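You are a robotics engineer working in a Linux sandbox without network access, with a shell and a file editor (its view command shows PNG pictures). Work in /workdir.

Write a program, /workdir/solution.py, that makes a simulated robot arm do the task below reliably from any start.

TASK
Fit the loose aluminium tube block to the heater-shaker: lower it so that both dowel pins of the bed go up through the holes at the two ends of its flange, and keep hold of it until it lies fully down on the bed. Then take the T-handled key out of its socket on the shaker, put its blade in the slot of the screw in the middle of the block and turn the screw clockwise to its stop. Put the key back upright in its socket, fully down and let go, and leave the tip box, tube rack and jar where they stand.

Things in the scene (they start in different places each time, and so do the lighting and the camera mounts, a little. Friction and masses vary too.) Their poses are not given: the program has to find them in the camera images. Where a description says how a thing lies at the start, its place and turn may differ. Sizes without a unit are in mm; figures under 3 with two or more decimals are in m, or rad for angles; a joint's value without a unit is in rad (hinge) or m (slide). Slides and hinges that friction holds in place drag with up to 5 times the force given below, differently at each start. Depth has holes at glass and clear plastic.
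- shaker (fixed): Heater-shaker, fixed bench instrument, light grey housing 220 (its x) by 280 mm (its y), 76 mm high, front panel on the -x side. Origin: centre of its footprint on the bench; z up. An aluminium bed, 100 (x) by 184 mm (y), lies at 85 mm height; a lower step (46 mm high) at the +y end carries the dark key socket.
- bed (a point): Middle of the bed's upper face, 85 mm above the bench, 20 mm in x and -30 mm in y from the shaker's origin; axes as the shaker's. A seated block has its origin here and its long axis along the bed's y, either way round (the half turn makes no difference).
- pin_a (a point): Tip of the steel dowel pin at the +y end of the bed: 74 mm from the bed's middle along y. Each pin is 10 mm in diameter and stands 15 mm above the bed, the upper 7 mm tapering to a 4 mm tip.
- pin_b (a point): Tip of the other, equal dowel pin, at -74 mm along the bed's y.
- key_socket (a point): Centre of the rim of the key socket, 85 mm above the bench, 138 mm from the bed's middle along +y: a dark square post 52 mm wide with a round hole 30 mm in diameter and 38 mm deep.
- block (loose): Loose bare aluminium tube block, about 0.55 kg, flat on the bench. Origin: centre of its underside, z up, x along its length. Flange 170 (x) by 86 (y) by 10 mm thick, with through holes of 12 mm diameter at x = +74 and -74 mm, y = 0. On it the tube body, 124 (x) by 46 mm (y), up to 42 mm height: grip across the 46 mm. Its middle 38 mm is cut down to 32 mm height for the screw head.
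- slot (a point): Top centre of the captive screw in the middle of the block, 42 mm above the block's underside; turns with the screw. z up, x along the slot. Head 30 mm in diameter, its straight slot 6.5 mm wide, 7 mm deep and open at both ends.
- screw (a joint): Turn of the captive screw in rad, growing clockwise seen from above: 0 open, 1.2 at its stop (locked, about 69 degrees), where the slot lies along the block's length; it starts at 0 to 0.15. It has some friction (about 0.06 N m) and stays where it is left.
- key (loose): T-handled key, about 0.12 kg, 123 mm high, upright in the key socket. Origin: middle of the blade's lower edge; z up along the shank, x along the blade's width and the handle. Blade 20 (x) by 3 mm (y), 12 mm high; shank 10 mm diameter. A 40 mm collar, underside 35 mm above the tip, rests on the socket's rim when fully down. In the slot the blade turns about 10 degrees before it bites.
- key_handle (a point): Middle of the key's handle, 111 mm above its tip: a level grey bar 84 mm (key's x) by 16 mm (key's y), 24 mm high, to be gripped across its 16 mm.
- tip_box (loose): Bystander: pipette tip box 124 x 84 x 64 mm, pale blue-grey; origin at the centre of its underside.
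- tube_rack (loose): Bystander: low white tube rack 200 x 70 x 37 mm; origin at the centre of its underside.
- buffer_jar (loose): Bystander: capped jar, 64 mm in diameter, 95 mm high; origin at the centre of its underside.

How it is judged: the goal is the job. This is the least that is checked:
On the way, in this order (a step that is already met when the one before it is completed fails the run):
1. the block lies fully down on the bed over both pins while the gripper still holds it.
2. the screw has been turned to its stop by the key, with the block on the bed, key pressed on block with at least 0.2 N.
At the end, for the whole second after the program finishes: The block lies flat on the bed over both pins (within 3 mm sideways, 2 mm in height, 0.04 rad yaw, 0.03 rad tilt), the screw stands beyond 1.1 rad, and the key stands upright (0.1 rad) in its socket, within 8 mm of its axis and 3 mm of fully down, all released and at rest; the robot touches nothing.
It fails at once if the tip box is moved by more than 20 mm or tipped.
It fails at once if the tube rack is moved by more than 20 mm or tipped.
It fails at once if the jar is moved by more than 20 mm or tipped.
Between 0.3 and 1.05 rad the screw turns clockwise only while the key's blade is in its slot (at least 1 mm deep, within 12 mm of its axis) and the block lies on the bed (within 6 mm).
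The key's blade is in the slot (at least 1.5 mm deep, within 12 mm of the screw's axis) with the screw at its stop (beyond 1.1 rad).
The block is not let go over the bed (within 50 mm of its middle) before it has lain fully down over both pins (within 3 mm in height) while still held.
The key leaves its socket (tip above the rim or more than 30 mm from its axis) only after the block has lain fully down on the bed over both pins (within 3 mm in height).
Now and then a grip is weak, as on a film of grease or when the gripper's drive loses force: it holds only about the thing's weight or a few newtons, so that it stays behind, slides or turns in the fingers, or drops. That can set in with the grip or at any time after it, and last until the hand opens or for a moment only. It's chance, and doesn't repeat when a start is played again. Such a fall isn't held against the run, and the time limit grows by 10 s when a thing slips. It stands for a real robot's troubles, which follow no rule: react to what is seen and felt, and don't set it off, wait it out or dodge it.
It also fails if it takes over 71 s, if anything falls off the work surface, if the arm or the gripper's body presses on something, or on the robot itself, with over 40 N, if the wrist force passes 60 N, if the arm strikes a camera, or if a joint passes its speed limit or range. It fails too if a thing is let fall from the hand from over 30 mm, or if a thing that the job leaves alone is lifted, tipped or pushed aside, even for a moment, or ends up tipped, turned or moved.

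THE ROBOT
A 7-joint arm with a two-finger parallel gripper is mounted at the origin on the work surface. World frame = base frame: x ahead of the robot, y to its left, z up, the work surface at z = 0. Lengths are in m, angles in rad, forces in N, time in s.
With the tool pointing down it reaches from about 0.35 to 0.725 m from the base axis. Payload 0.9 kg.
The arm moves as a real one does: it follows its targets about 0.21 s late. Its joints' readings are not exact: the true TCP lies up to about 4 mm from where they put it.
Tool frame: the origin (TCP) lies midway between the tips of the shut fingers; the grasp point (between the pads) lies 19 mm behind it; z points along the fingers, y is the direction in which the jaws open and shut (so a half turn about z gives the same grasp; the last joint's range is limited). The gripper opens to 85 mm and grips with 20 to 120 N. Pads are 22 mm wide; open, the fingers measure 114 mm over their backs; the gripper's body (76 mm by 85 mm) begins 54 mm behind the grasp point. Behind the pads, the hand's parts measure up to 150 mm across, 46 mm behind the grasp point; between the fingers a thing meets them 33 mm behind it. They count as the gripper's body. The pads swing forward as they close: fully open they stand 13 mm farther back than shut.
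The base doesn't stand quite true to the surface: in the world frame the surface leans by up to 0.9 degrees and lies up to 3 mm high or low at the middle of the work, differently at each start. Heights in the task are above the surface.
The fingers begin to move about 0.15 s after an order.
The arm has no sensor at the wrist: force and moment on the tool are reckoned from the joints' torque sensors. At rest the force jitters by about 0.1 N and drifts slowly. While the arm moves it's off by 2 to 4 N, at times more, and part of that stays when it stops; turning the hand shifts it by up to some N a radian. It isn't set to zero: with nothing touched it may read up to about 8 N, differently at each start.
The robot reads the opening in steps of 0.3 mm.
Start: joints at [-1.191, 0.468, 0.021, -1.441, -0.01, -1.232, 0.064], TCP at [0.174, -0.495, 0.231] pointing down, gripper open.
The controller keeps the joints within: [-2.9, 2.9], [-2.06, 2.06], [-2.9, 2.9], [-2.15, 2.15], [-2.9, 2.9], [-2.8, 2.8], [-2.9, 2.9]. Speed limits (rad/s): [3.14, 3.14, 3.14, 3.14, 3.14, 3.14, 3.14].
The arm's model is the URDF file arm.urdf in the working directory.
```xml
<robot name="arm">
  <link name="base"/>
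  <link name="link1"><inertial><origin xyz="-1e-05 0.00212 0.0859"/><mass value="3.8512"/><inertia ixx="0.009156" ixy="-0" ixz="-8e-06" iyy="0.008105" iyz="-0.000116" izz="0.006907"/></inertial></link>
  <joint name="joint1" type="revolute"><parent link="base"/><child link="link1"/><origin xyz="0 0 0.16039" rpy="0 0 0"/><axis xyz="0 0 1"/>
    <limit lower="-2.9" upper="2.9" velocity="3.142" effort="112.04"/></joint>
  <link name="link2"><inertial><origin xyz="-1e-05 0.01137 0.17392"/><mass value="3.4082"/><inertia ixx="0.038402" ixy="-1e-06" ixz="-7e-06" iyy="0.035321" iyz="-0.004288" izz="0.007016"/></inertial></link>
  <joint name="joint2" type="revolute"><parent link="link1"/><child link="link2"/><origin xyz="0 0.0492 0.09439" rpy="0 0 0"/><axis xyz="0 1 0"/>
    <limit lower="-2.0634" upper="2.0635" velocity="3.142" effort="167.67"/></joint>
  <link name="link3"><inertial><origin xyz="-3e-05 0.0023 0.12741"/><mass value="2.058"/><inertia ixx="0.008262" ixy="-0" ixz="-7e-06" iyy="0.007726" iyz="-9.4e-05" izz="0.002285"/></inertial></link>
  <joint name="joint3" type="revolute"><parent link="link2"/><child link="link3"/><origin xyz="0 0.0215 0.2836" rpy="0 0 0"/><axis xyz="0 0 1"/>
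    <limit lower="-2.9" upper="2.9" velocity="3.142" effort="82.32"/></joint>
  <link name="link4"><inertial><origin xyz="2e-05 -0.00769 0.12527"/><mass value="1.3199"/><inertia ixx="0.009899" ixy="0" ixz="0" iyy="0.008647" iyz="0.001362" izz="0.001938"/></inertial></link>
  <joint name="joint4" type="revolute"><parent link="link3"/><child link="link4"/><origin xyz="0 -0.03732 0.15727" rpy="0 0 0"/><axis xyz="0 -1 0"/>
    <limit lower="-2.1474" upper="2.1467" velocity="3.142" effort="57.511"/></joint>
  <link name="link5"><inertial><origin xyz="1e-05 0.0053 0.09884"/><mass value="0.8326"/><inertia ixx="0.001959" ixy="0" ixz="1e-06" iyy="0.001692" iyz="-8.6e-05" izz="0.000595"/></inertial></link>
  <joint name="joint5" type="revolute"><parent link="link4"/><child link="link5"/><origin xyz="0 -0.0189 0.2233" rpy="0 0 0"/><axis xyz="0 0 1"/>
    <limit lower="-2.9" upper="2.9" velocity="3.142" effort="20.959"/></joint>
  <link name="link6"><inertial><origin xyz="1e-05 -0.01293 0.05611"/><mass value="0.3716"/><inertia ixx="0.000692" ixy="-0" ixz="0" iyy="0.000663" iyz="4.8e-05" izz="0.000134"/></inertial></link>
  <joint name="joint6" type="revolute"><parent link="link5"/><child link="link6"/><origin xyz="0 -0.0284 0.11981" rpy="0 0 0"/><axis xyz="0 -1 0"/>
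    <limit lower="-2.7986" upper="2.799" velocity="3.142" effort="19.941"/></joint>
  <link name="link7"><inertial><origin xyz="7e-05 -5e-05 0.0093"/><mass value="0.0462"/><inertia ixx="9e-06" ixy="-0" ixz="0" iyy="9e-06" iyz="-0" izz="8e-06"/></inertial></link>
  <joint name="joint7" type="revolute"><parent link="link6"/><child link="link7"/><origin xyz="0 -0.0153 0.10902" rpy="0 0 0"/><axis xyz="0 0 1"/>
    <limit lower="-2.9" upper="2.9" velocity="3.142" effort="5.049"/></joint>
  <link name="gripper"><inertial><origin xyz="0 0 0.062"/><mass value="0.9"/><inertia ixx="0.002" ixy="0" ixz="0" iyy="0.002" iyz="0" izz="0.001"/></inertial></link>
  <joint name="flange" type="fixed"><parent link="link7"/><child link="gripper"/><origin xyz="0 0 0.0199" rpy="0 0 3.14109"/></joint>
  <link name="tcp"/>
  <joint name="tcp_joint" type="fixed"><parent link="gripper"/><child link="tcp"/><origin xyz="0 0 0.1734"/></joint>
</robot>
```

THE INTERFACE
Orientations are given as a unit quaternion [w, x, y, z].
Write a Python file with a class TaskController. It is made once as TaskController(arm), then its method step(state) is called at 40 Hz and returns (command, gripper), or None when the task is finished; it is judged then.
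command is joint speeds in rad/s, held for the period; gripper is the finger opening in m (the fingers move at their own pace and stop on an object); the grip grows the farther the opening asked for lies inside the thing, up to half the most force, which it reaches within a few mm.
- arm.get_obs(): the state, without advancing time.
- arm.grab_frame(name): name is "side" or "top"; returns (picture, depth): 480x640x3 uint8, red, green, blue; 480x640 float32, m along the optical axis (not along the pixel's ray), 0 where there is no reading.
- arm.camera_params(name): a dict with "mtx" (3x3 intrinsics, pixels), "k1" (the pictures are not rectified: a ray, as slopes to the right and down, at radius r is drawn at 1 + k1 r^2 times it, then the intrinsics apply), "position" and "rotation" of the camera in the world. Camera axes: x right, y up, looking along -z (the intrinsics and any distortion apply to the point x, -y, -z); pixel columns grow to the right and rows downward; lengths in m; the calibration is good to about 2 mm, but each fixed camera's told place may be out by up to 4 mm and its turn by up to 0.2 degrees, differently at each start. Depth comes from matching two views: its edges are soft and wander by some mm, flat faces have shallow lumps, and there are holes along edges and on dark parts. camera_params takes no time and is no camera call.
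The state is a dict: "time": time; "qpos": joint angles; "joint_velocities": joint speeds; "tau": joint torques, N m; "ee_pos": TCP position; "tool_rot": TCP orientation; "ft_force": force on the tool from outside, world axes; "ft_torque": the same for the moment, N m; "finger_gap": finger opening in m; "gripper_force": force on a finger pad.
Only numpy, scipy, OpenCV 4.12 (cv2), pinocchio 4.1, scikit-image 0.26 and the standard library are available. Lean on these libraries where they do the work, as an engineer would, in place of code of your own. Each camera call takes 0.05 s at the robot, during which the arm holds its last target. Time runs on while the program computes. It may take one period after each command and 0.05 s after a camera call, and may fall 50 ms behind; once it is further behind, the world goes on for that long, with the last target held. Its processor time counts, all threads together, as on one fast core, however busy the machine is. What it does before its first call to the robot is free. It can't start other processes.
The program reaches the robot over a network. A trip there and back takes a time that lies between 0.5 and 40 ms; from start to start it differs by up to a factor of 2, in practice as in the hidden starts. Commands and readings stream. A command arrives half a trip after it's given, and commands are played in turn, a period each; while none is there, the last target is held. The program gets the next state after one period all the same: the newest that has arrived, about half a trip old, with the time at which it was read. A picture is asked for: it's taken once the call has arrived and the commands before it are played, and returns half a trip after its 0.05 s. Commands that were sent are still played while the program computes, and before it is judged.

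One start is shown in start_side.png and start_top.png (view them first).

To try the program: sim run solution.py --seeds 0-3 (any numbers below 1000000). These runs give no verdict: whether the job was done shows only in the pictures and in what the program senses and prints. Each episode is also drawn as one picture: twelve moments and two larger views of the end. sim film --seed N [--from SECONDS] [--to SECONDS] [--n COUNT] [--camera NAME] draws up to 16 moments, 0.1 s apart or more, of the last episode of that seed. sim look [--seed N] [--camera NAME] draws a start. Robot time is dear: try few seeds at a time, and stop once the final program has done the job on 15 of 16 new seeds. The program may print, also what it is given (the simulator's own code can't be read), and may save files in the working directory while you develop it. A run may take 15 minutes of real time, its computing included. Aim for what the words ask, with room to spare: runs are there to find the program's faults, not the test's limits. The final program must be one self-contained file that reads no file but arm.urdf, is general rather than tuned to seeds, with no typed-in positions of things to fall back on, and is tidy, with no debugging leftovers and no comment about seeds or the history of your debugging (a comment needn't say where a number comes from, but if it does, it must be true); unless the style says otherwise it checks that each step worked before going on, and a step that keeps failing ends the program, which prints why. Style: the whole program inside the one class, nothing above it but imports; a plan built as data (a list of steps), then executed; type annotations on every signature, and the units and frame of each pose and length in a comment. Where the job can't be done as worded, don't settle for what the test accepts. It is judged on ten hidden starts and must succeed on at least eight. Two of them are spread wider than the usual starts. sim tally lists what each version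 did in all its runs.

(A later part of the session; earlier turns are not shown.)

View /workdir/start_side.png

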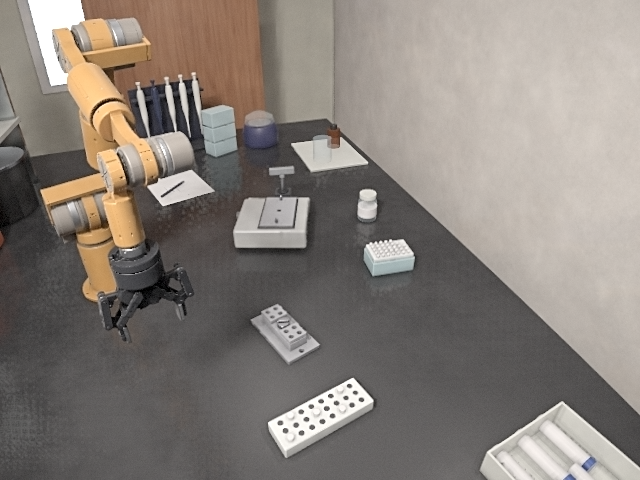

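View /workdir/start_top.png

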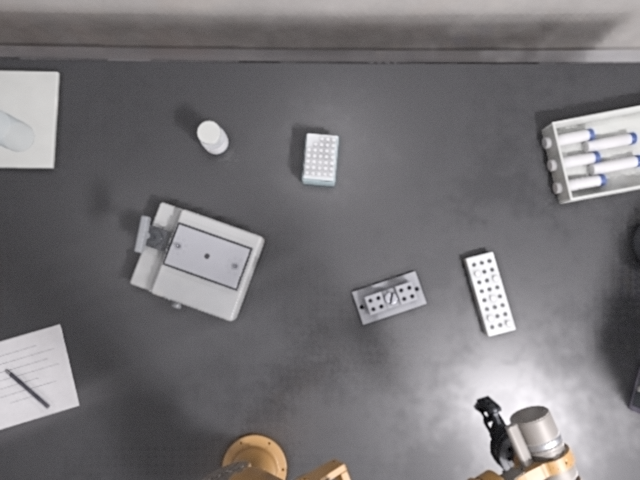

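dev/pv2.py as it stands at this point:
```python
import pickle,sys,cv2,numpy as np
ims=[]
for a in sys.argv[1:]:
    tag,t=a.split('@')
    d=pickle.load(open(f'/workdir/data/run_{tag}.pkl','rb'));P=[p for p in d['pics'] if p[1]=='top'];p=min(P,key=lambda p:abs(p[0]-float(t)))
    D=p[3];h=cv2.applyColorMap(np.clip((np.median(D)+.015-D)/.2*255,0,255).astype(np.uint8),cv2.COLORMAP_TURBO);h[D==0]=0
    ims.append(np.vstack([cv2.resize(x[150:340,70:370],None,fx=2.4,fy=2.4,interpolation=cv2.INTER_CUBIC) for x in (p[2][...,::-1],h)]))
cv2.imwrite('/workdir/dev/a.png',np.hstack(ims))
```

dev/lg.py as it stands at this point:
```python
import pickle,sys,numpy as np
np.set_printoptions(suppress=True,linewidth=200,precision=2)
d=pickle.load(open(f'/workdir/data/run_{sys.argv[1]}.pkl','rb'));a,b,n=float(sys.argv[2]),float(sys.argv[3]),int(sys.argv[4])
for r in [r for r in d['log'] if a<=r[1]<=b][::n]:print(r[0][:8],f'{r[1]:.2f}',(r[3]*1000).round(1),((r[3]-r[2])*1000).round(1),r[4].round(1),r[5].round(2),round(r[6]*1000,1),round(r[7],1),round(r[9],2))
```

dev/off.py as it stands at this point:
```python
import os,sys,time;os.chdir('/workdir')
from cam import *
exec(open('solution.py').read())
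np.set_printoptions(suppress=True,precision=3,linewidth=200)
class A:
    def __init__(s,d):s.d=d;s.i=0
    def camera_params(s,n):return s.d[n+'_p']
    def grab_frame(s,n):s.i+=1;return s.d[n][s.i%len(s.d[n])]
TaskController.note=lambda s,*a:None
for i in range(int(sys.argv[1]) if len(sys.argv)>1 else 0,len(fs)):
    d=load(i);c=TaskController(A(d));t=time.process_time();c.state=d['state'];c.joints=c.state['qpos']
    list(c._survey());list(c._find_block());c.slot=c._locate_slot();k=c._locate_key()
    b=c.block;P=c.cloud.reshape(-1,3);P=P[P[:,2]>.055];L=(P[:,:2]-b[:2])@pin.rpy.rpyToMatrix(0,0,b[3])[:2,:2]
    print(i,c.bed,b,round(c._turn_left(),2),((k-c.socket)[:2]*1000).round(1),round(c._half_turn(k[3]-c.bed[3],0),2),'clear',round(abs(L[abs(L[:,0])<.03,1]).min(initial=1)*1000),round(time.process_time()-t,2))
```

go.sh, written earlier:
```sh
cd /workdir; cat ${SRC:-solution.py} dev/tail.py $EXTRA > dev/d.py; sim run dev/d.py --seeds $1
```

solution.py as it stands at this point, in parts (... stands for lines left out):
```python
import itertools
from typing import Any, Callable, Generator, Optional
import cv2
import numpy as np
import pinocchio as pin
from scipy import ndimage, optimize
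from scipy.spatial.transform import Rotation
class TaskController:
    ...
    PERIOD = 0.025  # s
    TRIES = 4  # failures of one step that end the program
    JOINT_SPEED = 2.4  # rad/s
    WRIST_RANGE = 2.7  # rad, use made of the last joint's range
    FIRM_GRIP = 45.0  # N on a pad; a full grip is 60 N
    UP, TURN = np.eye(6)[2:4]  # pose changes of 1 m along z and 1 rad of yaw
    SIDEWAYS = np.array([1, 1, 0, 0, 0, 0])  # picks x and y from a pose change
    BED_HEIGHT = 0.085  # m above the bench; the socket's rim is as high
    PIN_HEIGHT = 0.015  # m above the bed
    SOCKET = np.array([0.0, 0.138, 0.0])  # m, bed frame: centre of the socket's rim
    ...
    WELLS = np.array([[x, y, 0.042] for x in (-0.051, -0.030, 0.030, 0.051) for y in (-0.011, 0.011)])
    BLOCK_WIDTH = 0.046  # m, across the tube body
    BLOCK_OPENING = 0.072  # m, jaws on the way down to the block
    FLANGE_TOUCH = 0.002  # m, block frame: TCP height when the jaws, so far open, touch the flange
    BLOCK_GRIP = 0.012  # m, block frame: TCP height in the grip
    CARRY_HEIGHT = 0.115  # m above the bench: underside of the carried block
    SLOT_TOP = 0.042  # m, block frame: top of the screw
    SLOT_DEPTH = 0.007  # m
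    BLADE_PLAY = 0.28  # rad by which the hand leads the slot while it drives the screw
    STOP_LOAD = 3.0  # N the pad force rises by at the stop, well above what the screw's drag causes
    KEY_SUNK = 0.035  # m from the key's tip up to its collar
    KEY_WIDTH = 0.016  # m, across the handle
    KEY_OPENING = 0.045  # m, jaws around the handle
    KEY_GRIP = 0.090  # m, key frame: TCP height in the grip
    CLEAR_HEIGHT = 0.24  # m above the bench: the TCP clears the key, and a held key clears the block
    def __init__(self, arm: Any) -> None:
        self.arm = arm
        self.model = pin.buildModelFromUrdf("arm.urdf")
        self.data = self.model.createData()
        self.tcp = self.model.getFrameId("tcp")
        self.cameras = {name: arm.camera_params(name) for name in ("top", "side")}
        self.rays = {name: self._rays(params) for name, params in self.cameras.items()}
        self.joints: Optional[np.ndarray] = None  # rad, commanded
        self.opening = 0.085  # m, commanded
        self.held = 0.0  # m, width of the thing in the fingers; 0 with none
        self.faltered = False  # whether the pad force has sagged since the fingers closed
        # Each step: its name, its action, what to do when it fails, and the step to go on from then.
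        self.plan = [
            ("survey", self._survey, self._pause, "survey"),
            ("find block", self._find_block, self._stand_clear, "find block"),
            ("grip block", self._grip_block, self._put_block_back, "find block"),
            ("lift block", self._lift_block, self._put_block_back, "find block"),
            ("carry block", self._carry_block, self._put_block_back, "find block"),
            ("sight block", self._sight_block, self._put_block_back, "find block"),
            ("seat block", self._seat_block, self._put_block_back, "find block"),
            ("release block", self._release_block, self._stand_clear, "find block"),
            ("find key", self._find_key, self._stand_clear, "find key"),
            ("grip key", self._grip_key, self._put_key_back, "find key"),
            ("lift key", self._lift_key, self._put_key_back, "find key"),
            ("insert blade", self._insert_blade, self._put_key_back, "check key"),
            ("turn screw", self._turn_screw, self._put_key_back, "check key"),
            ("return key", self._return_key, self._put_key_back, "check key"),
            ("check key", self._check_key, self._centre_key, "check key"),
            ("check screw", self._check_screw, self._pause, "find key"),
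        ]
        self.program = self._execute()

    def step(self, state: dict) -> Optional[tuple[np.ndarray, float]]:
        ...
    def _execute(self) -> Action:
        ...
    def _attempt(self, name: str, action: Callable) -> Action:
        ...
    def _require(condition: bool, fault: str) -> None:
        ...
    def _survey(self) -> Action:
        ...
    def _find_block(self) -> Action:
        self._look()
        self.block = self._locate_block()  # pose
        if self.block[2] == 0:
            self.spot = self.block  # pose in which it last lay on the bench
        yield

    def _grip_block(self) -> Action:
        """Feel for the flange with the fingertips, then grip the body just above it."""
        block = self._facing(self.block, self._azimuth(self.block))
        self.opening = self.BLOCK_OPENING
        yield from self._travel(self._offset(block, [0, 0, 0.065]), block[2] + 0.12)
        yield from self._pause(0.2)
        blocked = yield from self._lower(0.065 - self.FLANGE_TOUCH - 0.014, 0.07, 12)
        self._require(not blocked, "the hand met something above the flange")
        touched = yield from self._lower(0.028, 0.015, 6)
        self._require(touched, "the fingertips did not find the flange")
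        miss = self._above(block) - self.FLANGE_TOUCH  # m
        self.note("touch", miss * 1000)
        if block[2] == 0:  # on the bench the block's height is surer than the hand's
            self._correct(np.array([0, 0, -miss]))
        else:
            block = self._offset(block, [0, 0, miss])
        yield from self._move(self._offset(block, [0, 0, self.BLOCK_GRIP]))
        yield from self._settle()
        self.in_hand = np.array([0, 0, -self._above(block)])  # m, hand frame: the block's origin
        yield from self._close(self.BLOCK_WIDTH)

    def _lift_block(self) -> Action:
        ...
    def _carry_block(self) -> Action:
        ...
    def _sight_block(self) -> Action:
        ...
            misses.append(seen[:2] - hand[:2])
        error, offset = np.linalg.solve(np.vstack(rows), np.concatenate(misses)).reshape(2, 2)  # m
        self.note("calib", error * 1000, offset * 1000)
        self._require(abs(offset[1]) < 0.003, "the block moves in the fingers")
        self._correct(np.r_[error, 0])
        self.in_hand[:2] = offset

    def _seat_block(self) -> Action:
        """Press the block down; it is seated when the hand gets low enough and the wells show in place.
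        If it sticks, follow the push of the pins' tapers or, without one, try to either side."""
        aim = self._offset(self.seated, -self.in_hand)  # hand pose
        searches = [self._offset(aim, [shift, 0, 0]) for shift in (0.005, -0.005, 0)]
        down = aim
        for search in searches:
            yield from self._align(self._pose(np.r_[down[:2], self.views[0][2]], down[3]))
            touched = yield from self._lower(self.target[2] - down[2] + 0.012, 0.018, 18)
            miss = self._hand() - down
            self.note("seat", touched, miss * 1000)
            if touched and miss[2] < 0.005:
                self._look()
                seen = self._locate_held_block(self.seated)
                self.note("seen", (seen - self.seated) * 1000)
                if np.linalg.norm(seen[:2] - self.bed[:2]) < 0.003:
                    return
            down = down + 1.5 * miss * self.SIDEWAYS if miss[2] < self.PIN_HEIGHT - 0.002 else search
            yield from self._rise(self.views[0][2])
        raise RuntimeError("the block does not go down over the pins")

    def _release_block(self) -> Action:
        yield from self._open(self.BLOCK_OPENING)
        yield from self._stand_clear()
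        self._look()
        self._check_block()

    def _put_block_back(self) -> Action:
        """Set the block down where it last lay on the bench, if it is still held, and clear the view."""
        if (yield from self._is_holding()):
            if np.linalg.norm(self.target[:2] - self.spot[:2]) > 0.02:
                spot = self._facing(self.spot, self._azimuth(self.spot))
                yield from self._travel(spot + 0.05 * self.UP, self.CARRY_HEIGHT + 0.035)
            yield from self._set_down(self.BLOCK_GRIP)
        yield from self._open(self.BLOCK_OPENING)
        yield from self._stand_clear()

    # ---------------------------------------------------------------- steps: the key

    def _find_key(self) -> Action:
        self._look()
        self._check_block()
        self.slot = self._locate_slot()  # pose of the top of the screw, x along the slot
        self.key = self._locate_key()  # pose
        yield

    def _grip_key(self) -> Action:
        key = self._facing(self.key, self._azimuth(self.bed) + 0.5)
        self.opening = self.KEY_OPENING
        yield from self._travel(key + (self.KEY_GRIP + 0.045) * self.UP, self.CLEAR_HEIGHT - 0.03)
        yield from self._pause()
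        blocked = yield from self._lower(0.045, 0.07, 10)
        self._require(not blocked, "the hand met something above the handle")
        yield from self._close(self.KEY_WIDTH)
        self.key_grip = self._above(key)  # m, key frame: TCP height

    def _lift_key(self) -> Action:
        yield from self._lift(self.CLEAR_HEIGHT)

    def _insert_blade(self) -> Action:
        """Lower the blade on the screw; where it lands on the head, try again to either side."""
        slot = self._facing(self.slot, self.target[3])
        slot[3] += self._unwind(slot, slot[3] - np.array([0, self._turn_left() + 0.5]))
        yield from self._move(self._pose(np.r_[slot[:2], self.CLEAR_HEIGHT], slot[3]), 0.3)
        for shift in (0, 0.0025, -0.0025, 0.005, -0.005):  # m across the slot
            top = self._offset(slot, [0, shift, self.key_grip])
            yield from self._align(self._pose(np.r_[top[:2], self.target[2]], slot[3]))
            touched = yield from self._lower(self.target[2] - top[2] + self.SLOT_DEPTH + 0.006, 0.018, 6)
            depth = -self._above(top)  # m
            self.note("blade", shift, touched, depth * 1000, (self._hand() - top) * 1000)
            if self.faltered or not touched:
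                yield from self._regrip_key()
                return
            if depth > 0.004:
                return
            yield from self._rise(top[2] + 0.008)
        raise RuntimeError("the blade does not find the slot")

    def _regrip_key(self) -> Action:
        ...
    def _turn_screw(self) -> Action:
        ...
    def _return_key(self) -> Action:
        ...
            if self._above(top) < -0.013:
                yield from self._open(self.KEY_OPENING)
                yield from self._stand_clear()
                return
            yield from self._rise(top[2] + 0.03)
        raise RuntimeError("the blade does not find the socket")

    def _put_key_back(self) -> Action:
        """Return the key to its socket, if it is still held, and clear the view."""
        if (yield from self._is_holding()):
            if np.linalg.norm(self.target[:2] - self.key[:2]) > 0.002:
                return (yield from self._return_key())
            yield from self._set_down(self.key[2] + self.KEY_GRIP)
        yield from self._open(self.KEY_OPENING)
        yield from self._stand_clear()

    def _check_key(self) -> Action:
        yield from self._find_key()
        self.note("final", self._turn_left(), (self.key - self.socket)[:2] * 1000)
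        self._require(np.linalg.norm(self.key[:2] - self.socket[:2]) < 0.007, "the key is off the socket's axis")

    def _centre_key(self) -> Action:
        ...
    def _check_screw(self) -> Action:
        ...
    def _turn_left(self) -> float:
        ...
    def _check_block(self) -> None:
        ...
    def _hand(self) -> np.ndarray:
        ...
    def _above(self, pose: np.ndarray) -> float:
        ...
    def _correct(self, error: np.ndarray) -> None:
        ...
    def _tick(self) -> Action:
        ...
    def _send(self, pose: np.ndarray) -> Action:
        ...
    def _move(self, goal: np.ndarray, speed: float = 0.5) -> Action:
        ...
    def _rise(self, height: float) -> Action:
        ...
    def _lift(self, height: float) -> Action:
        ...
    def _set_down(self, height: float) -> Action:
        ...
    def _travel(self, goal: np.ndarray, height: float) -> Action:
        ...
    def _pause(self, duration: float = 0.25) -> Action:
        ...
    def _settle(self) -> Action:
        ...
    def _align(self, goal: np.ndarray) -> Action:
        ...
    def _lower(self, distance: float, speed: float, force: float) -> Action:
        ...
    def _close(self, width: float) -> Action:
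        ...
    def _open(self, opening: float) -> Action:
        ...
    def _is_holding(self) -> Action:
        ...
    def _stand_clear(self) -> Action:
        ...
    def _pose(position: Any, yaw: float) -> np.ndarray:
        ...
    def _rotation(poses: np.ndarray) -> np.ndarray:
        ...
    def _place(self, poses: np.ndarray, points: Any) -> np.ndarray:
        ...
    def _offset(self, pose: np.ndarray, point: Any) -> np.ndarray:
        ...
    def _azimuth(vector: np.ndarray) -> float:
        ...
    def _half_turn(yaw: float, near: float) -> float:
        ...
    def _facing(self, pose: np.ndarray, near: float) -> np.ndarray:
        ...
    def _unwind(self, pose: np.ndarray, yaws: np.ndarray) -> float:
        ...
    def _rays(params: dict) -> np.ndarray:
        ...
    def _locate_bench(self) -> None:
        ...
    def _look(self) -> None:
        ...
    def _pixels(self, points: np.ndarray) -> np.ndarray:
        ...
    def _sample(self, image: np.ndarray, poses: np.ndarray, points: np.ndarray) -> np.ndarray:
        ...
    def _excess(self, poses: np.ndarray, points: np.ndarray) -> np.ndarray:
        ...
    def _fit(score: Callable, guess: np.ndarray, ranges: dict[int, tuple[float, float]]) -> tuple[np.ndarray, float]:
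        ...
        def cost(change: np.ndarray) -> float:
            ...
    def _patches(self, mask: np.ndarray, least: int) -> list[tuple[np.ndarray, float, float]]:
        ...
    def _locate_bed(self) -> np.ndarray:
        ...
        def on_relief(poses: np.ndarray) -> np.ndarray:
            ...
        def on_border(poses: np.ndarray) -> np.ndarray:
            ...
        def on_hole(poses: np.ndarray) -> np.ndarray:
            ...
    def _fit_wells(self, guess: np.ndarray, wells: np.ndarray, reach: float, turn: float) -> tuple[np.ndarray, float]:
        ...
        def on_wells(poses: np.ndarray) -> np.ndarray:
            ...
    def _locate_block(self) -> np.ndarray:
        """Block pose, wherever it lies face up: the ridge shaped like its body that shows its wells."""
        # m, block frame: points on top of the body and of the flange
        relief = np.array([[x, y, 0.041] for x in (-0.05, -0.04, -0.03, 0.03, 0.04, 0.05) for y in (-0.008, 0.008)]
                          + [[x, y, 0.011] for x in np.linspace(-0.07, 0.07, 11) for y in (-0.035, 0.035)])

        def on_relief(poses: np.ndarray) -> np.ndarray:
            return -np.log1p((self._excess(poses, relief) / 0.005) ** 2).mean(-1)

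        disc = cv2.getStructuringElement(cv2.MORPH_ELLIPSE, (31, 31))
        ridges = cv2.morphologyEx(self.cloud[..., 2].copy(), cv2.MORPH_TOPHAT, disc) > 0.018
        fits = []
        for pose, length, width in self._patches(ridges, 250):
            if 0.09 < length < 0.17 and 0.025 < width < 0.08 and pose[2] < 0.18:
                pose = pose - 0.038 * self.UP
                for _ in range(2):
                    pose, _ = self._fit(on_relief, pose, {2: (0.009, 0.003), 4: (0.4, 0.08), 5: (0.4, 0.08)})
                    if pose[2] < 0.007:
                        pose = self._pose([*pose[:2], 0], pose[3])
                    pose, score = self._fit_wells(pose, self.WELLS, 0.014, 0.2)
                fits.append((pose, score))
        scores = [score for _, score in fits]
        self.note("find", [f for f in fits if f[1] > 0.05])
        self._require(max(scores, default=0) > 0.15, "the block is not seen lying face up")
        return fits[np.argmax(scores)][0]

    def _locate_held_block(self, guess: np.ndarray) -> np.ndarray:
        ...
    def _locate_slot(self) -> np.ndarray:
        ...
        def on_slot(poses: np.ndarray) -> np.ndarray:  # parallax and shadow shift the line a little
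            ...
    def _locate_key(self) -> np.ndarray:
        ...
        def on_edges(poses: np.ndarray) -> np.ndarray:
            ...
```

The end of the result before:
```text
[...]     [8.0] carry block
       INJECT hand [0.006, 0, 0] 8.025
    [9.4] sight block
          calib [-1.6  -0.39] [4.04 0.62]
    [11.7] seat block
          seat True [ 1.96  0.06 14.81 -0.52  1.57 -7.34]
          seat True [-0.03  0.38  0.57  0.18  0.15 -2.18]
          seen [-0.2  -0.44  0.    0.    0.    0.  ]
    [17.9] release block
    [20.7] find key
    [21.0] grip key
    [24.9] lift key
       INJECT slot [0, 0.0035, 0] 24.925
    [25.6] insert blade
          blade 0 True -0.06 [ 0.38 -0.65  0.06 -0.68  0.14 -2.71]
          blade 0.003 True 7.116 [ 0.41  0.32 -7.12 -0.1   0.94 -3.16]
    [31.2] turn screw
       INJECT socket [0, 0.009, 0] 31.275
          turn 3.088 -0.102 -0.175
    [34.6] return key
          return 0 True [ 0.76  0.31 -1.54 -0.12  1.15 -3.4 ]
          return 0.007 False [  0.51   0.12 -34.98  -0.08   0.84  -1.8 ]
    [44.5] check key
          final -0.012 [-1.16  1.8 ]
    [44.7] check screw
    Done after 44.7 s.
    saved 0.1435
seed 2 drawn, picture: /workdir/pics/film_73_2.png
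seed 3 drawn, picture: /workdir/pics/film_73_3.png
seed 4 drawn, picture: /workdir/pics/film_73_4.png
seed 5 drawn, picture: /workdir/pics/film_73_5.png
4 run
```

```bash
cd /workdir; python dev/pv2.py 0.1350@12.7 0.1350@13.15 0.1350@21; python dev/lg.py 0.1350 16 20 7
```

View /workdir/dev/a.png

```text
grip blo 16.01 [541.1 121.4 120.6 618.2 -52.6 -76.5] [-0.4  0.9 13.8  0.1  0.3 -1.4] [-1.6 -0.8 -1. ] [ 0.14  0.01 -0.13] 72.0 0.0 0.05
grip blo 16.18 [541.5 120.8 110.7 618.1 -52.9 -75.4] [-0.   0.2  3.9  0.   0.  -0.3] [ 0.9  0.7 -3.3] [0.2  0.2  0.09] 72.0 0.0 0.27
grip blo 16.36 [542.  120.7 108.2 618.2 -52.6 -76.5] [ 0.3  0.3  3.3  0.1  0.4 -1.4] [ 0.7 -0.1 -4.3] [0.32 0.22 0.04] 72.0 0.0 0.22
grip blo 16.53 [542.3 120.7 106.5 618.2 -52.4 -77. ] [ 0.4  0.4  4.2  0.1  0.5 -1.9] [ 0.8 -0.2 -4.2] [0.32 0.23 0.04] 72.0 0.0 0.22
grip blo 16.71 [542.4 120.5 103.9 618.2 -52.5 -76.7] [ 0.3  0.4  4.2  0.1  0.4 -1.6] [-0.2 -0.1 -4.2] [ 0.3   0.17 -0.01] 72.0 0.0 0.16
grip blo 16.88 [542.5 120.4 101.3 618.2 -52.6 -76.5] [ 0.2  0.4  4.2  0.1  0.4 -1.4] [-1.5 -1.  -3.8] [ 0.33  0.11 -0.13] 72.0 0.0 0.05
grip blo 17.06 [542.7 120.2  98.7 618.2 -52.6 -76.5] [ 0.2  0.4  4.2  0.1  0.4 -1.4] [-0.9 -0.4 -4.8] [ 0.37  0.17 -0.08] 72.0 0.0 0.09
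grip blo 17.23 [543.3 120.   96.5 618.4 -52.9 -77.4] [ 0.6  0.2  4.6  0.3  0.1 -2.3] [-1.5 -0.3 -2.3] [ 0.05  0.09 -0.1 ] 72.0 1.3 0.09
grip blo 17.41 [543.9 119.6  94.8 618.3 -53.2 -78.3] [ 1.3 -0.2  1.4  0.2 -0.3 -3.2] [-4.8 -0.4  9.7] [-0.25  0.44 -0.18] 72.0 7.0 0.05
grip blo 17.58 [543.9 119.6  94.7 618.3 -53.2 -78.4] [ 1.4 -0.2  1.   0.2 -0.3 -3.3] [-4.5 -0.9  8.4] [-0.25  0.48 -0.15] 72.0 6.5 0.05
grip blo 17.76 [543.9 119.6  94.7 618.3 -53.3 -78.3] [ 2.1 -0.8 -9.5  0.2 -0.3 -3.2] [-3.9 -0.7  8.2] [-0.22  0.38 -0.15] 72.0 6.3 0.01
grip blo 17.93 [541.2 118.8  97.2 617.8 -55.8 -71.6] [-0.5 -1.6 -7.3 -0.3 -2.8  3.5] [-1.7  2.1 -3.7] [ 0.68  0.16 -0.03] 72.0 0.9 -0.23
grip blo 18.11 [541.3 118.9 102.  616.9 -55.  -72.8] [-0.5 -1.5 -2.5 -1.2 -2.   2.3] [-0.8  0.6 -2.5] [ 0.17  0.1  -0.04] 72.0 0.0 -0.23
grip blo 18.28 [542.  119.3 104.1 616.6 -53.7 -75.1] [ 0.3 -1.1 -0.4 -1.5 -0.7 -0. ] [ 0.3  1.8 -1.7] [0.07 0.12 0.08] 72.0 0.0 -0.11
grip blo 18.46 [542.2 119.6 104.8 616.7 -53.1 -75.9] [ 0.5 -0.8  0.2 -1.4 -0.2 -0.8] [-0.9  2.  -1.8] [ 0.07  0.07 -0.  ] 72.0 0.0 -0.19
grip blo 18.63 [542.2 120.2 105.  617.7 -52.8 -76.3] [ 0.5 -0.2  0.5 -0.4  0.2 -1.2] [-1.1  1.9 -3.1] [ 0.15  0.11 -0.01] 72.0 0.0 -0.22
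grip blo 18.81 [542.2 120.5 105.1 618.1 -52.7 -76.4] [ 0.5  0.1  0.5 -0.   0.3 -1.3] [-0.8  1.9 -3. ] [0.14 0.12 0.02] 72.0 0.0 -0.19
grip blo 18.98 [542.2 120.6 105.1 618.2 -52.6 -76.5] [ 0.5  0.1  0.6  0.1  0.4 -1.4] [-0.9  2.2 -3. ] [0.12 0.11 0.02] 50.2 0.0 -0.18
grip blo 19.16 [542.  121.1 105.9 617.4 -51.5 -75.9] [ 0.3  0.7  1.4 -0.7  1.5 -0.8] [-1.8  1.  -5.7] [ 0.42  0.3  -0.07] 44.3 60.6 -0.26
lift blo 19.33 [542.  121.1 105.9 617.4 -51.5 -75.9] [ 0.3  0.7 -4.7 -0.7  1.5 -0.8] [-1.7  0.9 -5.8] [ 0.43  0.31 -0.07] 44.3 60.6 -0.25
lift blo 19.51 [540.3 120.5 107.9 618.3 -53.5 -71.1] [ -1.4   0.  -27.6   0.2  -0.5   4. ] [ -1.8   0.8 -12.4] [ 0.35  0.27 -0.07] 44.3 60.9 -0.28
lift blo 19.68 [541.6 120.8 127.2 619.  -53.4 -74.4] [ -0.1   0.3 -20.7   0.9  -0.4   0.7] [ -0.4  -1.2 -11.1] [ 0.49  0.24 -0.08] 44.3 61.0 -0.3
carry bl 19.86 [542.7 121.3 143.9 619.2 -51.9 -78.8] [  0.1   1.   -4.   -6.4 -17.6 -30.2] [ -1.7   0.3 -11.6] [ 0.46  0.21 -0.1 ] 44.3 61.0 -0.34
```

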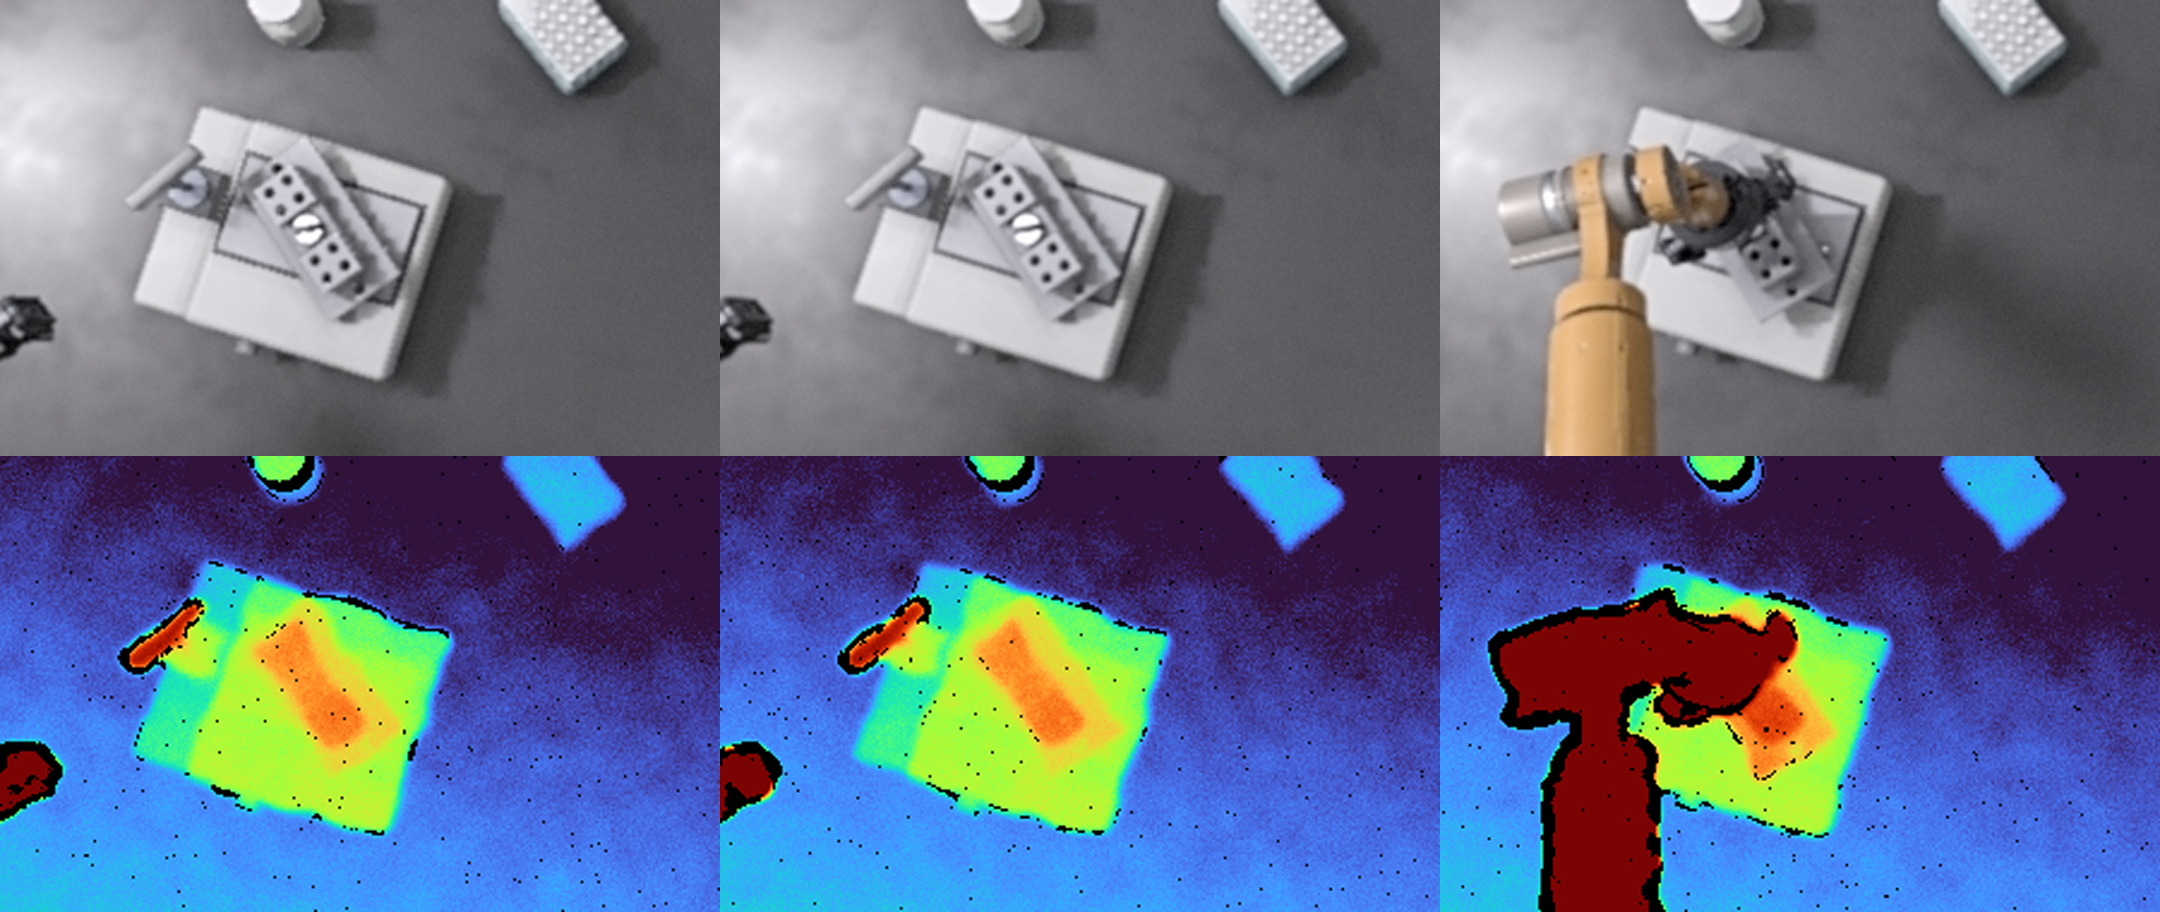

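```bash
cd /workdir; cp data/run_0.1350.pkl data/onpins.pkl; cat > dev/off2.py <<'E'
import os,sys,pickle;os.chdir('/workdir')
exec(open('solution.py').read())
np.set_printoptions(suppress=True,precision=3,linewidth=200)
d=pickle.load(open('data/onpins.pkl','rb'))
class A:
    q=list(d['pics'][:2])
    def camera_params(s,n):return d['cams'][n]
    def grab_frame(s,n):p=s.q.pop(0);return p[2],p[3]
TaskController.note=lambda s,*a:print(a)
c=TaskController(A());c._locate_bench()
P=[p for p in d['pics'] if 12<p[0]<14]
for a,b in itertools.combinations(P,2):
    A.q=[a,b];c._look()
    r=cv2.morphologyEx(c.cloud[...,2].copy(),cv2.MORPH_TOPHAT,cv2.getStructuringElement(cv2.MORPH_ELLIPSE,(31,31)))
    print([(round(l,3),round(w,3)) for p,l,w in c._patches(r>.018,250) if abs(p[1]-.12)<.08])
    try:c._locate_block()
    except RuntimeError as e:print(e)
E
python dev/off2.py
```

```text
[(0.148, 0.085), (0.065, 0.062)]
('find', [])
the block is not seen lying face up
[(0.155, 0.075), (0.065, 0.063)]
('find', [(array([ 0.545,  0.117,  0.09 ,  0.615, -0.122, -0.132]), 0.46038142973337487)])
[(0.149, 0.083), (0.07, 0.057)]
('find', [])
the block is not seen lying face up
[(0.135, 0.06), (0.067, 0.064)]
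('find', [(array([ 0.541,  0.121,  0.093,  0.62 , -0.007, -0.04 ]), 0.4492109975951444)])
[(0.136, 0.067), (0.068, 0.065)]
('find', [(array([ 0.54 ,  0.121,  0.093,  0.623, -0.02 , -0.023]), 0.4480067069657616)])
[(0.135, 0.057), (0.068, 0.064)]
('find', [(array([ 0.543,  0.12 ,  0.091,  0.618, -0.053, -0.075]), 0.44959613001221266)])
```

```bash
cd /workdir; python - <<'E'
s=open('solution.py').read()
def rep(a,b,n=1):
    global s
    assert s.count(a)>=1,a
    s=s.replace(a,b)
def between(a,b,new):
    global s
    i=s.index(a);j=s.index(b,i);s=s[:i]+new+s[j:]
rep("(31, 31))","(27, 27))  # pixels: wider than the body, narrower than the flange")
rep("0.09 < length < 0.17 and 0.025 < width < 0.08","0.09 < length < 0.18 and 0.025 < width < 0.1")
between('            ("grip block"','            ("insert blade"','''            ("reach block", self._reach_block, self._put_block_back, "reach block"),
            ("grip block", self._grip_block, self._put_block_back, "reach block"),
            ("lift block", self._lift_block, self._put_block_back, "reach block"),
            ("carry block", self._carry_block, self._put_block_back, "reach block"),
            ("sight block", self._sight_block, self._put_block_back, "reach block"),
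            ("seat block", self._seat_block, self._put_block_back, "reach block"),
            ("release block", self._release_block, self._stand_clear, "find block"),
            ("find key", self._find_key, self._stand_clear, "find key"),
            ("grip key", self._grip_key, self._put_key_back, "find key"),
            ("lift key", self._lift_key, self._set_key_down, "grip key"),
''')
between("    def _grip_block","        touched = yield from self._lower(0.028",'''    def _reach_block(self) -> Action:
        """Bring the open jaws around the block's body, unless they already are."""
        if np.linalg.norm(self.target[:2] - self.block[:2]) < 0.001:
            yield from self._move(self._offset(self.block, [0, 0, 0.016]))
            yield from self._settle()
            return
        self.block = self._facing(self.block, self._azimuth(self.block))
        self.opening = self.BLOCK_OPENING
        yield from self._travel(self._offset(self.block, [0, 0, 0.065]), self.block[2] + 0.12)
        yield from self._pause(0.3)
        blocked = yield from self._lower(0.065 - 0.016, 0.06, 10)
        self._require(not blocked, "the hand met something above the flange")

    def _grip_block(self) -> Action:
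        """Feel for the flange with the fingertips, then grip the body just above it."""
        block = self.block
''')
between("    def _seat_block","    def _release_block",'''    def _seat_block(self) -> Action:
        """Press the block down; it is seated when the hand gets low enough and the wells show in place.
        If it sticks on the pins' tapers, try again in the direction they push it."""
        down = self._offset(self.seated, -self.in_hand)  # hand pose
        for _ in range(3):
            yield from self._rise(self.views[0][2])
            yield from self._align(self._pose(np.r_[down[:2], self.target[2]], down[3]))
            touched = yield from self._lower(self.target[2] - down[2] + 0.012, 0.018, 18)
            miss = self._hand() - down
            self.note("seat", touched, miss * 1000)
            self._require(touched, "the block slides in the fingers")
            self._require(miss[2] < self.PIN_HEIGHT - 0.002, "the block stands on the pins")
            if miss[2] < 0.005:
                self._look()
                seen = self._locate_held_block(self.seated)
                self.note("seen", (seen - self.seated) * 1000)
                self._require(np.linalg.norm(seen[:2] - self.bed[:2]) < 0.003, "the block lies beside the pins")
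                return
            down = down + 1.5 * miss * self.SIDEWAYS
        raise RuntimeError("the block sticks on the pins")

''')
between("    def _put_block_back","    # ------",'''    def _put_block_back(self) -> Action:
        """Set the block down where it last lay on the bench or, if it is not held, look for it."""
        if (yield from self._is_holding()):
            self.block = self._facing(self.spot, self._azimuth(self.spot))
            if np.linalg.norm(self.target[:2] - self.block[:2]) > 0.001:
                yield from self._travel(self.block + 0.05 * self.UP, self.CARRY_HEIGHT + 0.035)
            yield from self._set_down(self.BLOCK_GRIP)
            yield from self._open(self.BLOCK_OPENING)
        else:
            yield from self._open(self.BLOCK_OPENING)
            yield from self._stand_clear()
            yield from self._find_block()

''')
between("    def _grip_key","    def _insert_blade",'''    def _grip_key(self) -> Action:
        """Bring the open jaws around the handle, unless they already are, and grip it."""
        key = self._facing(self.key, self._azimuth(self.bed) + 0.5)
        self.opening = self.KEY_OPENING
        if np.linalg.norm(self.target[:2] - key[:2]) < 0.001:
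            yield from self._move(key + self.KEY_GRIP * self.UP)
            yield from self._settle()
        else:
            yield from self._travel(key + (self.KEY_GRIP + 0.045) * self.UP, self.CLEAR_HEIGHT - 0.03)
            yield from self._pause()
            blocked = yield from self._lower(0.045, 0.07, 10)
            self._require(not blocked, "the hand met something above the handle")
        yield from self._close(self.KEY_WIDTH)
        self.key_grip = self._above(key)  # m, key frame: TCP height

    def _lift_key(self) -> Action:
        yield from self._lift(self.CLEAR_HEIGHT)

    def _set_key_down(self) -> Action:
        """Lower a key that is being lifted back into its socket or, if it is not held, look for it."""
        if (yield from self._is_holding()):
            yield from self._set_down(self.key[2] + self.KEY_GRIP)
            yield from self._open(self.KEY_OPENING)
        else:
            yield from self._put_key_back()
            yield from self._find_key()

''')
between("    def _put_key_back","    def _check_key",'''    def _put_key_back(self) -> Action:
        """Return the key to its socket, if it is still held, and clear the view."""
        if (yield from self._is_holding()):
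            yield from self._return_key()
        else:
            yield from self._open(self.KEY_OPENING)
            yield from self._stand_clear()

''')
open('solution.py','w').write(s)
E
sed -i 's/(31,31)/(27,27)/' dev/off2.py; python dev/off2.py; python dev/off.py | wc -l
echo '{"0.1350":["sight block",0.5,0],"0.1435":["sight block",1.6,0]}' > dev/inj.json
echo '{"0.1442":[["lift block",0.4,"sag",0],["lift key",0.4,"sag",0]]}' > dev/inj2.json
EXTRA="dev/inj.py dev/inj2.py" sh dev/go.sh 2,3,5 | grep -v -E "^ +(held|bed|key|block|slot|grip) "
```

```text
[(0.144, 0.081), (0.065, 0.062)]
('find', [(array([ 0.54 ,  0.12 ,  0.093,  0.624, -0.032, -0.023]), 0.4601199156286437)])
[(0.153, 0.073), (0.065, 0.063)]
('find', [(array([ 0.544,  0.119,  0.09 ,  0.618, -0.082, -0.095]), 0.46201379259382747)])
[(0.154, 0.072), (0.07, 0.057)]
('find', [(array([ 0.544,  0.117,  0.09 ,  0.619, -0.119, -0.104]), 0.46273648247083254)])
[(0.133, 0.057), (0.065, 0.064)]
('find', [(array([ 0.539,  0.122,  0.093,  0.624,  0.004, -0.   ]), 0.44656195403112875)])
[(0.136, 0.063), (0.068, 0.065)]
('find', [(array([ 0.543,  0.118,  0.091,  0.621, -0.105, -0.089]), 0.4516522689774109)])
[(0.134, 0.054), (0.068, 0.062)]
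('find', [(array([ 0.543,  0.12 ,  0.091,  0.618, -0.053, -0.079]), 0.4499904947572869)])
52
seed 2: ran (64.37 s, 0.34 s of it while the program computed)
  peaks (forces smoothed over 0.04 s; joint_speed as a share of its limit): {'wrist_N': 26.63, 'joint_speed': 0.54}
  printed:
    [0.1] survey
    [0.5] find block
          find [(array([ 0.42, -0.13,  0.  ,  0.55,  0.  ,  0.  ]), 0.45388259343178655)]
    [0.7] reach block
    [4.3] grip block
          touch -2.928
    [7.4] lift block
    [8.2] carry block
    [9.3] sight block
       INJECT 9.8167
       !!! weak 10.12 sight block 0.0 47.6
    10.2 s: 'sight block' failed: it slipped from the fingers
       !!! weak ends 10.22 sight block 0.0 0.0
          find [(array([ 0.54,  0.12,  0.09,  0.62, -0.  , -0.05]), 0.46574915413572254)]
    [13.2] reach block
    [16.2] grip block
          touch 1.724
    [19.0] lift block
    [19.6] carry block
    [20.1] sight block
          calib [ 1.05 -2.8 ] [-2.19  2.2 ]
    [22.1] seat block
          seat True [ 2.06 -0.15 21.31  0.69  0.24 -6.88]
    24.6 s: 'seat block' failed: the block stands on the pins
    [29.7] reach block
    [30.2] grip block
          touch -0.016
    [33.1] lift block
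    [33.9] carry block
    [35.0] sight block
          calib [0.66 1.03] [-2.14  2.43]
    [37.2] seat block
          seat True [-1.47  0.23  0.56  0.12  0.83  2.77]
          seen [-0.21 -0.36  0.    0.    0.    0.  ]
    [40.5] release block
    [43.2] find key
    [43.5] grip key
    [47.4] lift key
    [48.1] insert blade
          blade 0 True 6.936 [ 0.28 -0.6  -6.94 -0.4   0.53 -2.48]
    [51.6] turn screw
          turn 3.035 -0.187 -0.26
    [55.4] return key
          return 0 False [  0.5    0.17 -35.11   0.22   0.37  -1.77]
    [62.8] check key
          final -0.005 [1.83 0.25]
    [63.0] check screw
    Done after 63.0 s.
    saved 0.1350
seed 3: ran (56.46 s, 0.22 s of it while the program computed)
  peaks (forces smoothed over 0.04 s; joint_speed as a share of its limit): {'wrist_N': 24.35, 'joint_speed': 0.58}
  printed:
       INJECT 0.075
    [0.1] survey
    [0.5] find block
          find [(array([ 0.57, -0.34,  0.  ,  1.25,  0.  ,  0.  ]), 0.42212786040563594)]
    [0.7] reach block
    [4.3] grip block
          touch 0.64
    [7.3] lift block
       INJECT sag 0 7.7
       !!! weak 7.7 lift block 20.0 44.7
    7.7 s: 'lift block' failed: the grip is weak
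       !!! weak ends 7.72 lift block 65.1 44.7
    [11.6] reach block
    [12.4] grip block
          touch -0.062
    [15.5] lift block
    [16.3] carry block
    [17.7] sight block
          calib [-2.5 -4.7] [-1.58 -0.01]
    [19.9] seat block
          seat True [ 0.13  0.05  2.29  0.28  0.14 -1.65]
          seen [0.11 0.2  0.   0.   0.   0.  ]
    [23.0] release block
    [25.8] find key
    [26.1] grip key
    [29.2] lift key
       INJECT sag 0 29.6667
       !!! weak 29.67 lift key 20.0 15.3
    29.7 s: 'lift key' failed: the grip is weak
       !!! weak ends 29.69 lift key 61.0 15.3
    [33.5] grip key
    [34.5] lift key
       !!! weak 34.89 lift key 25.3 15.6
    34.9 s: 'lift key' failed: the grip is weak
       !!! weak ends 34.92 lift key 14.1 16.0
    [38.6] grip key
    [39.6] lift key
    [40.4] insert blade
          blade 0 True 7.576 [ 0.46 -0.5  -7.58 -0.15  0.58 -2.84]
    [43.9] turn screw
          turn 3.099 -0.145 -0.222
    [47.5] return key
          return 0 False [  0.45   0.31 -34.95   0.58   0.33  -1.77]
    [54.9] check key
          final -0.007 [2.12 1.58]
    [55.1] check screw
    Done after 55.1 s.
    saved 0.1442
seed 5: ran (51.18 s, 0.35 s of it while the program computed)
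  peaks (forces smoothed over 0.04 s; joint_speed as a share of its limit): {'wrist_N': 21.7, 'joint_speed': 0.54}
  printed:
    [0.1] survey
    [0.5] find block
          find [(array([ 0.51, -0.3 ,  0.  ,  2.47,  0.  ,  0.  ]), 0.4180091326935653)]
    [0.8] reach block
    [4.3] grip block
          touch -1.31
    [7.4] lift block
    [8.2] carry block
    [9.6] sight block
       INJECT 11.2083
       !!! weak 11.41 sight block 0.0 46.6
    11.6 s: 'sight block' failed: it slipped from the fingers
       !!! weak ends 11.63 sight block 0.0 0.0
          find [(array([ 0.58,  0.16,  0.08,  1.43,  0.01, -0.03]), 0.4539256420007084)]
    [14.6] reach block
    [17.7] grip block
          touch 0.847
    [20.6] lift block
    [21.1] carry block
    [22.1] sight block
          calib [-1.43 -0.8 ] [0.02 0.29]
    [24.2] seat block
          seat True [ 0.15 -0.1   2.65  0.   -0.53 -1.83]
          seen [0.41 0.14 0.   0.   0.   0.  ]
    [27.5] release block
    [30.2] find key
    [30.5] grip key
    [34.4] lift key
    [35.2] insert blade
          blade 0 True 7.053 [ 0.4  -0.63 -7.05 -0.5   0.77 -2.55]
    [38.7] turn screw
          turn 3.131 -0.084 -0.157
    [42.1] return key
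          return 0 False [  0.5    0.1  -35.     0.14   0.33  -2.01]
    [49.6] check key
          final -0.006 [0.36 0.75]
    [49.8] check screw
    Done after 49.8 s.
    saved 0.1435
seed 2 drawn, picture: /workdir/pics/film_76_2.png
seed 3 drawn, picture: /workdir/pics/film_76_3.png
seed 5 drawn, picture: /workdir/pics/film_76_5.png
3 run
```

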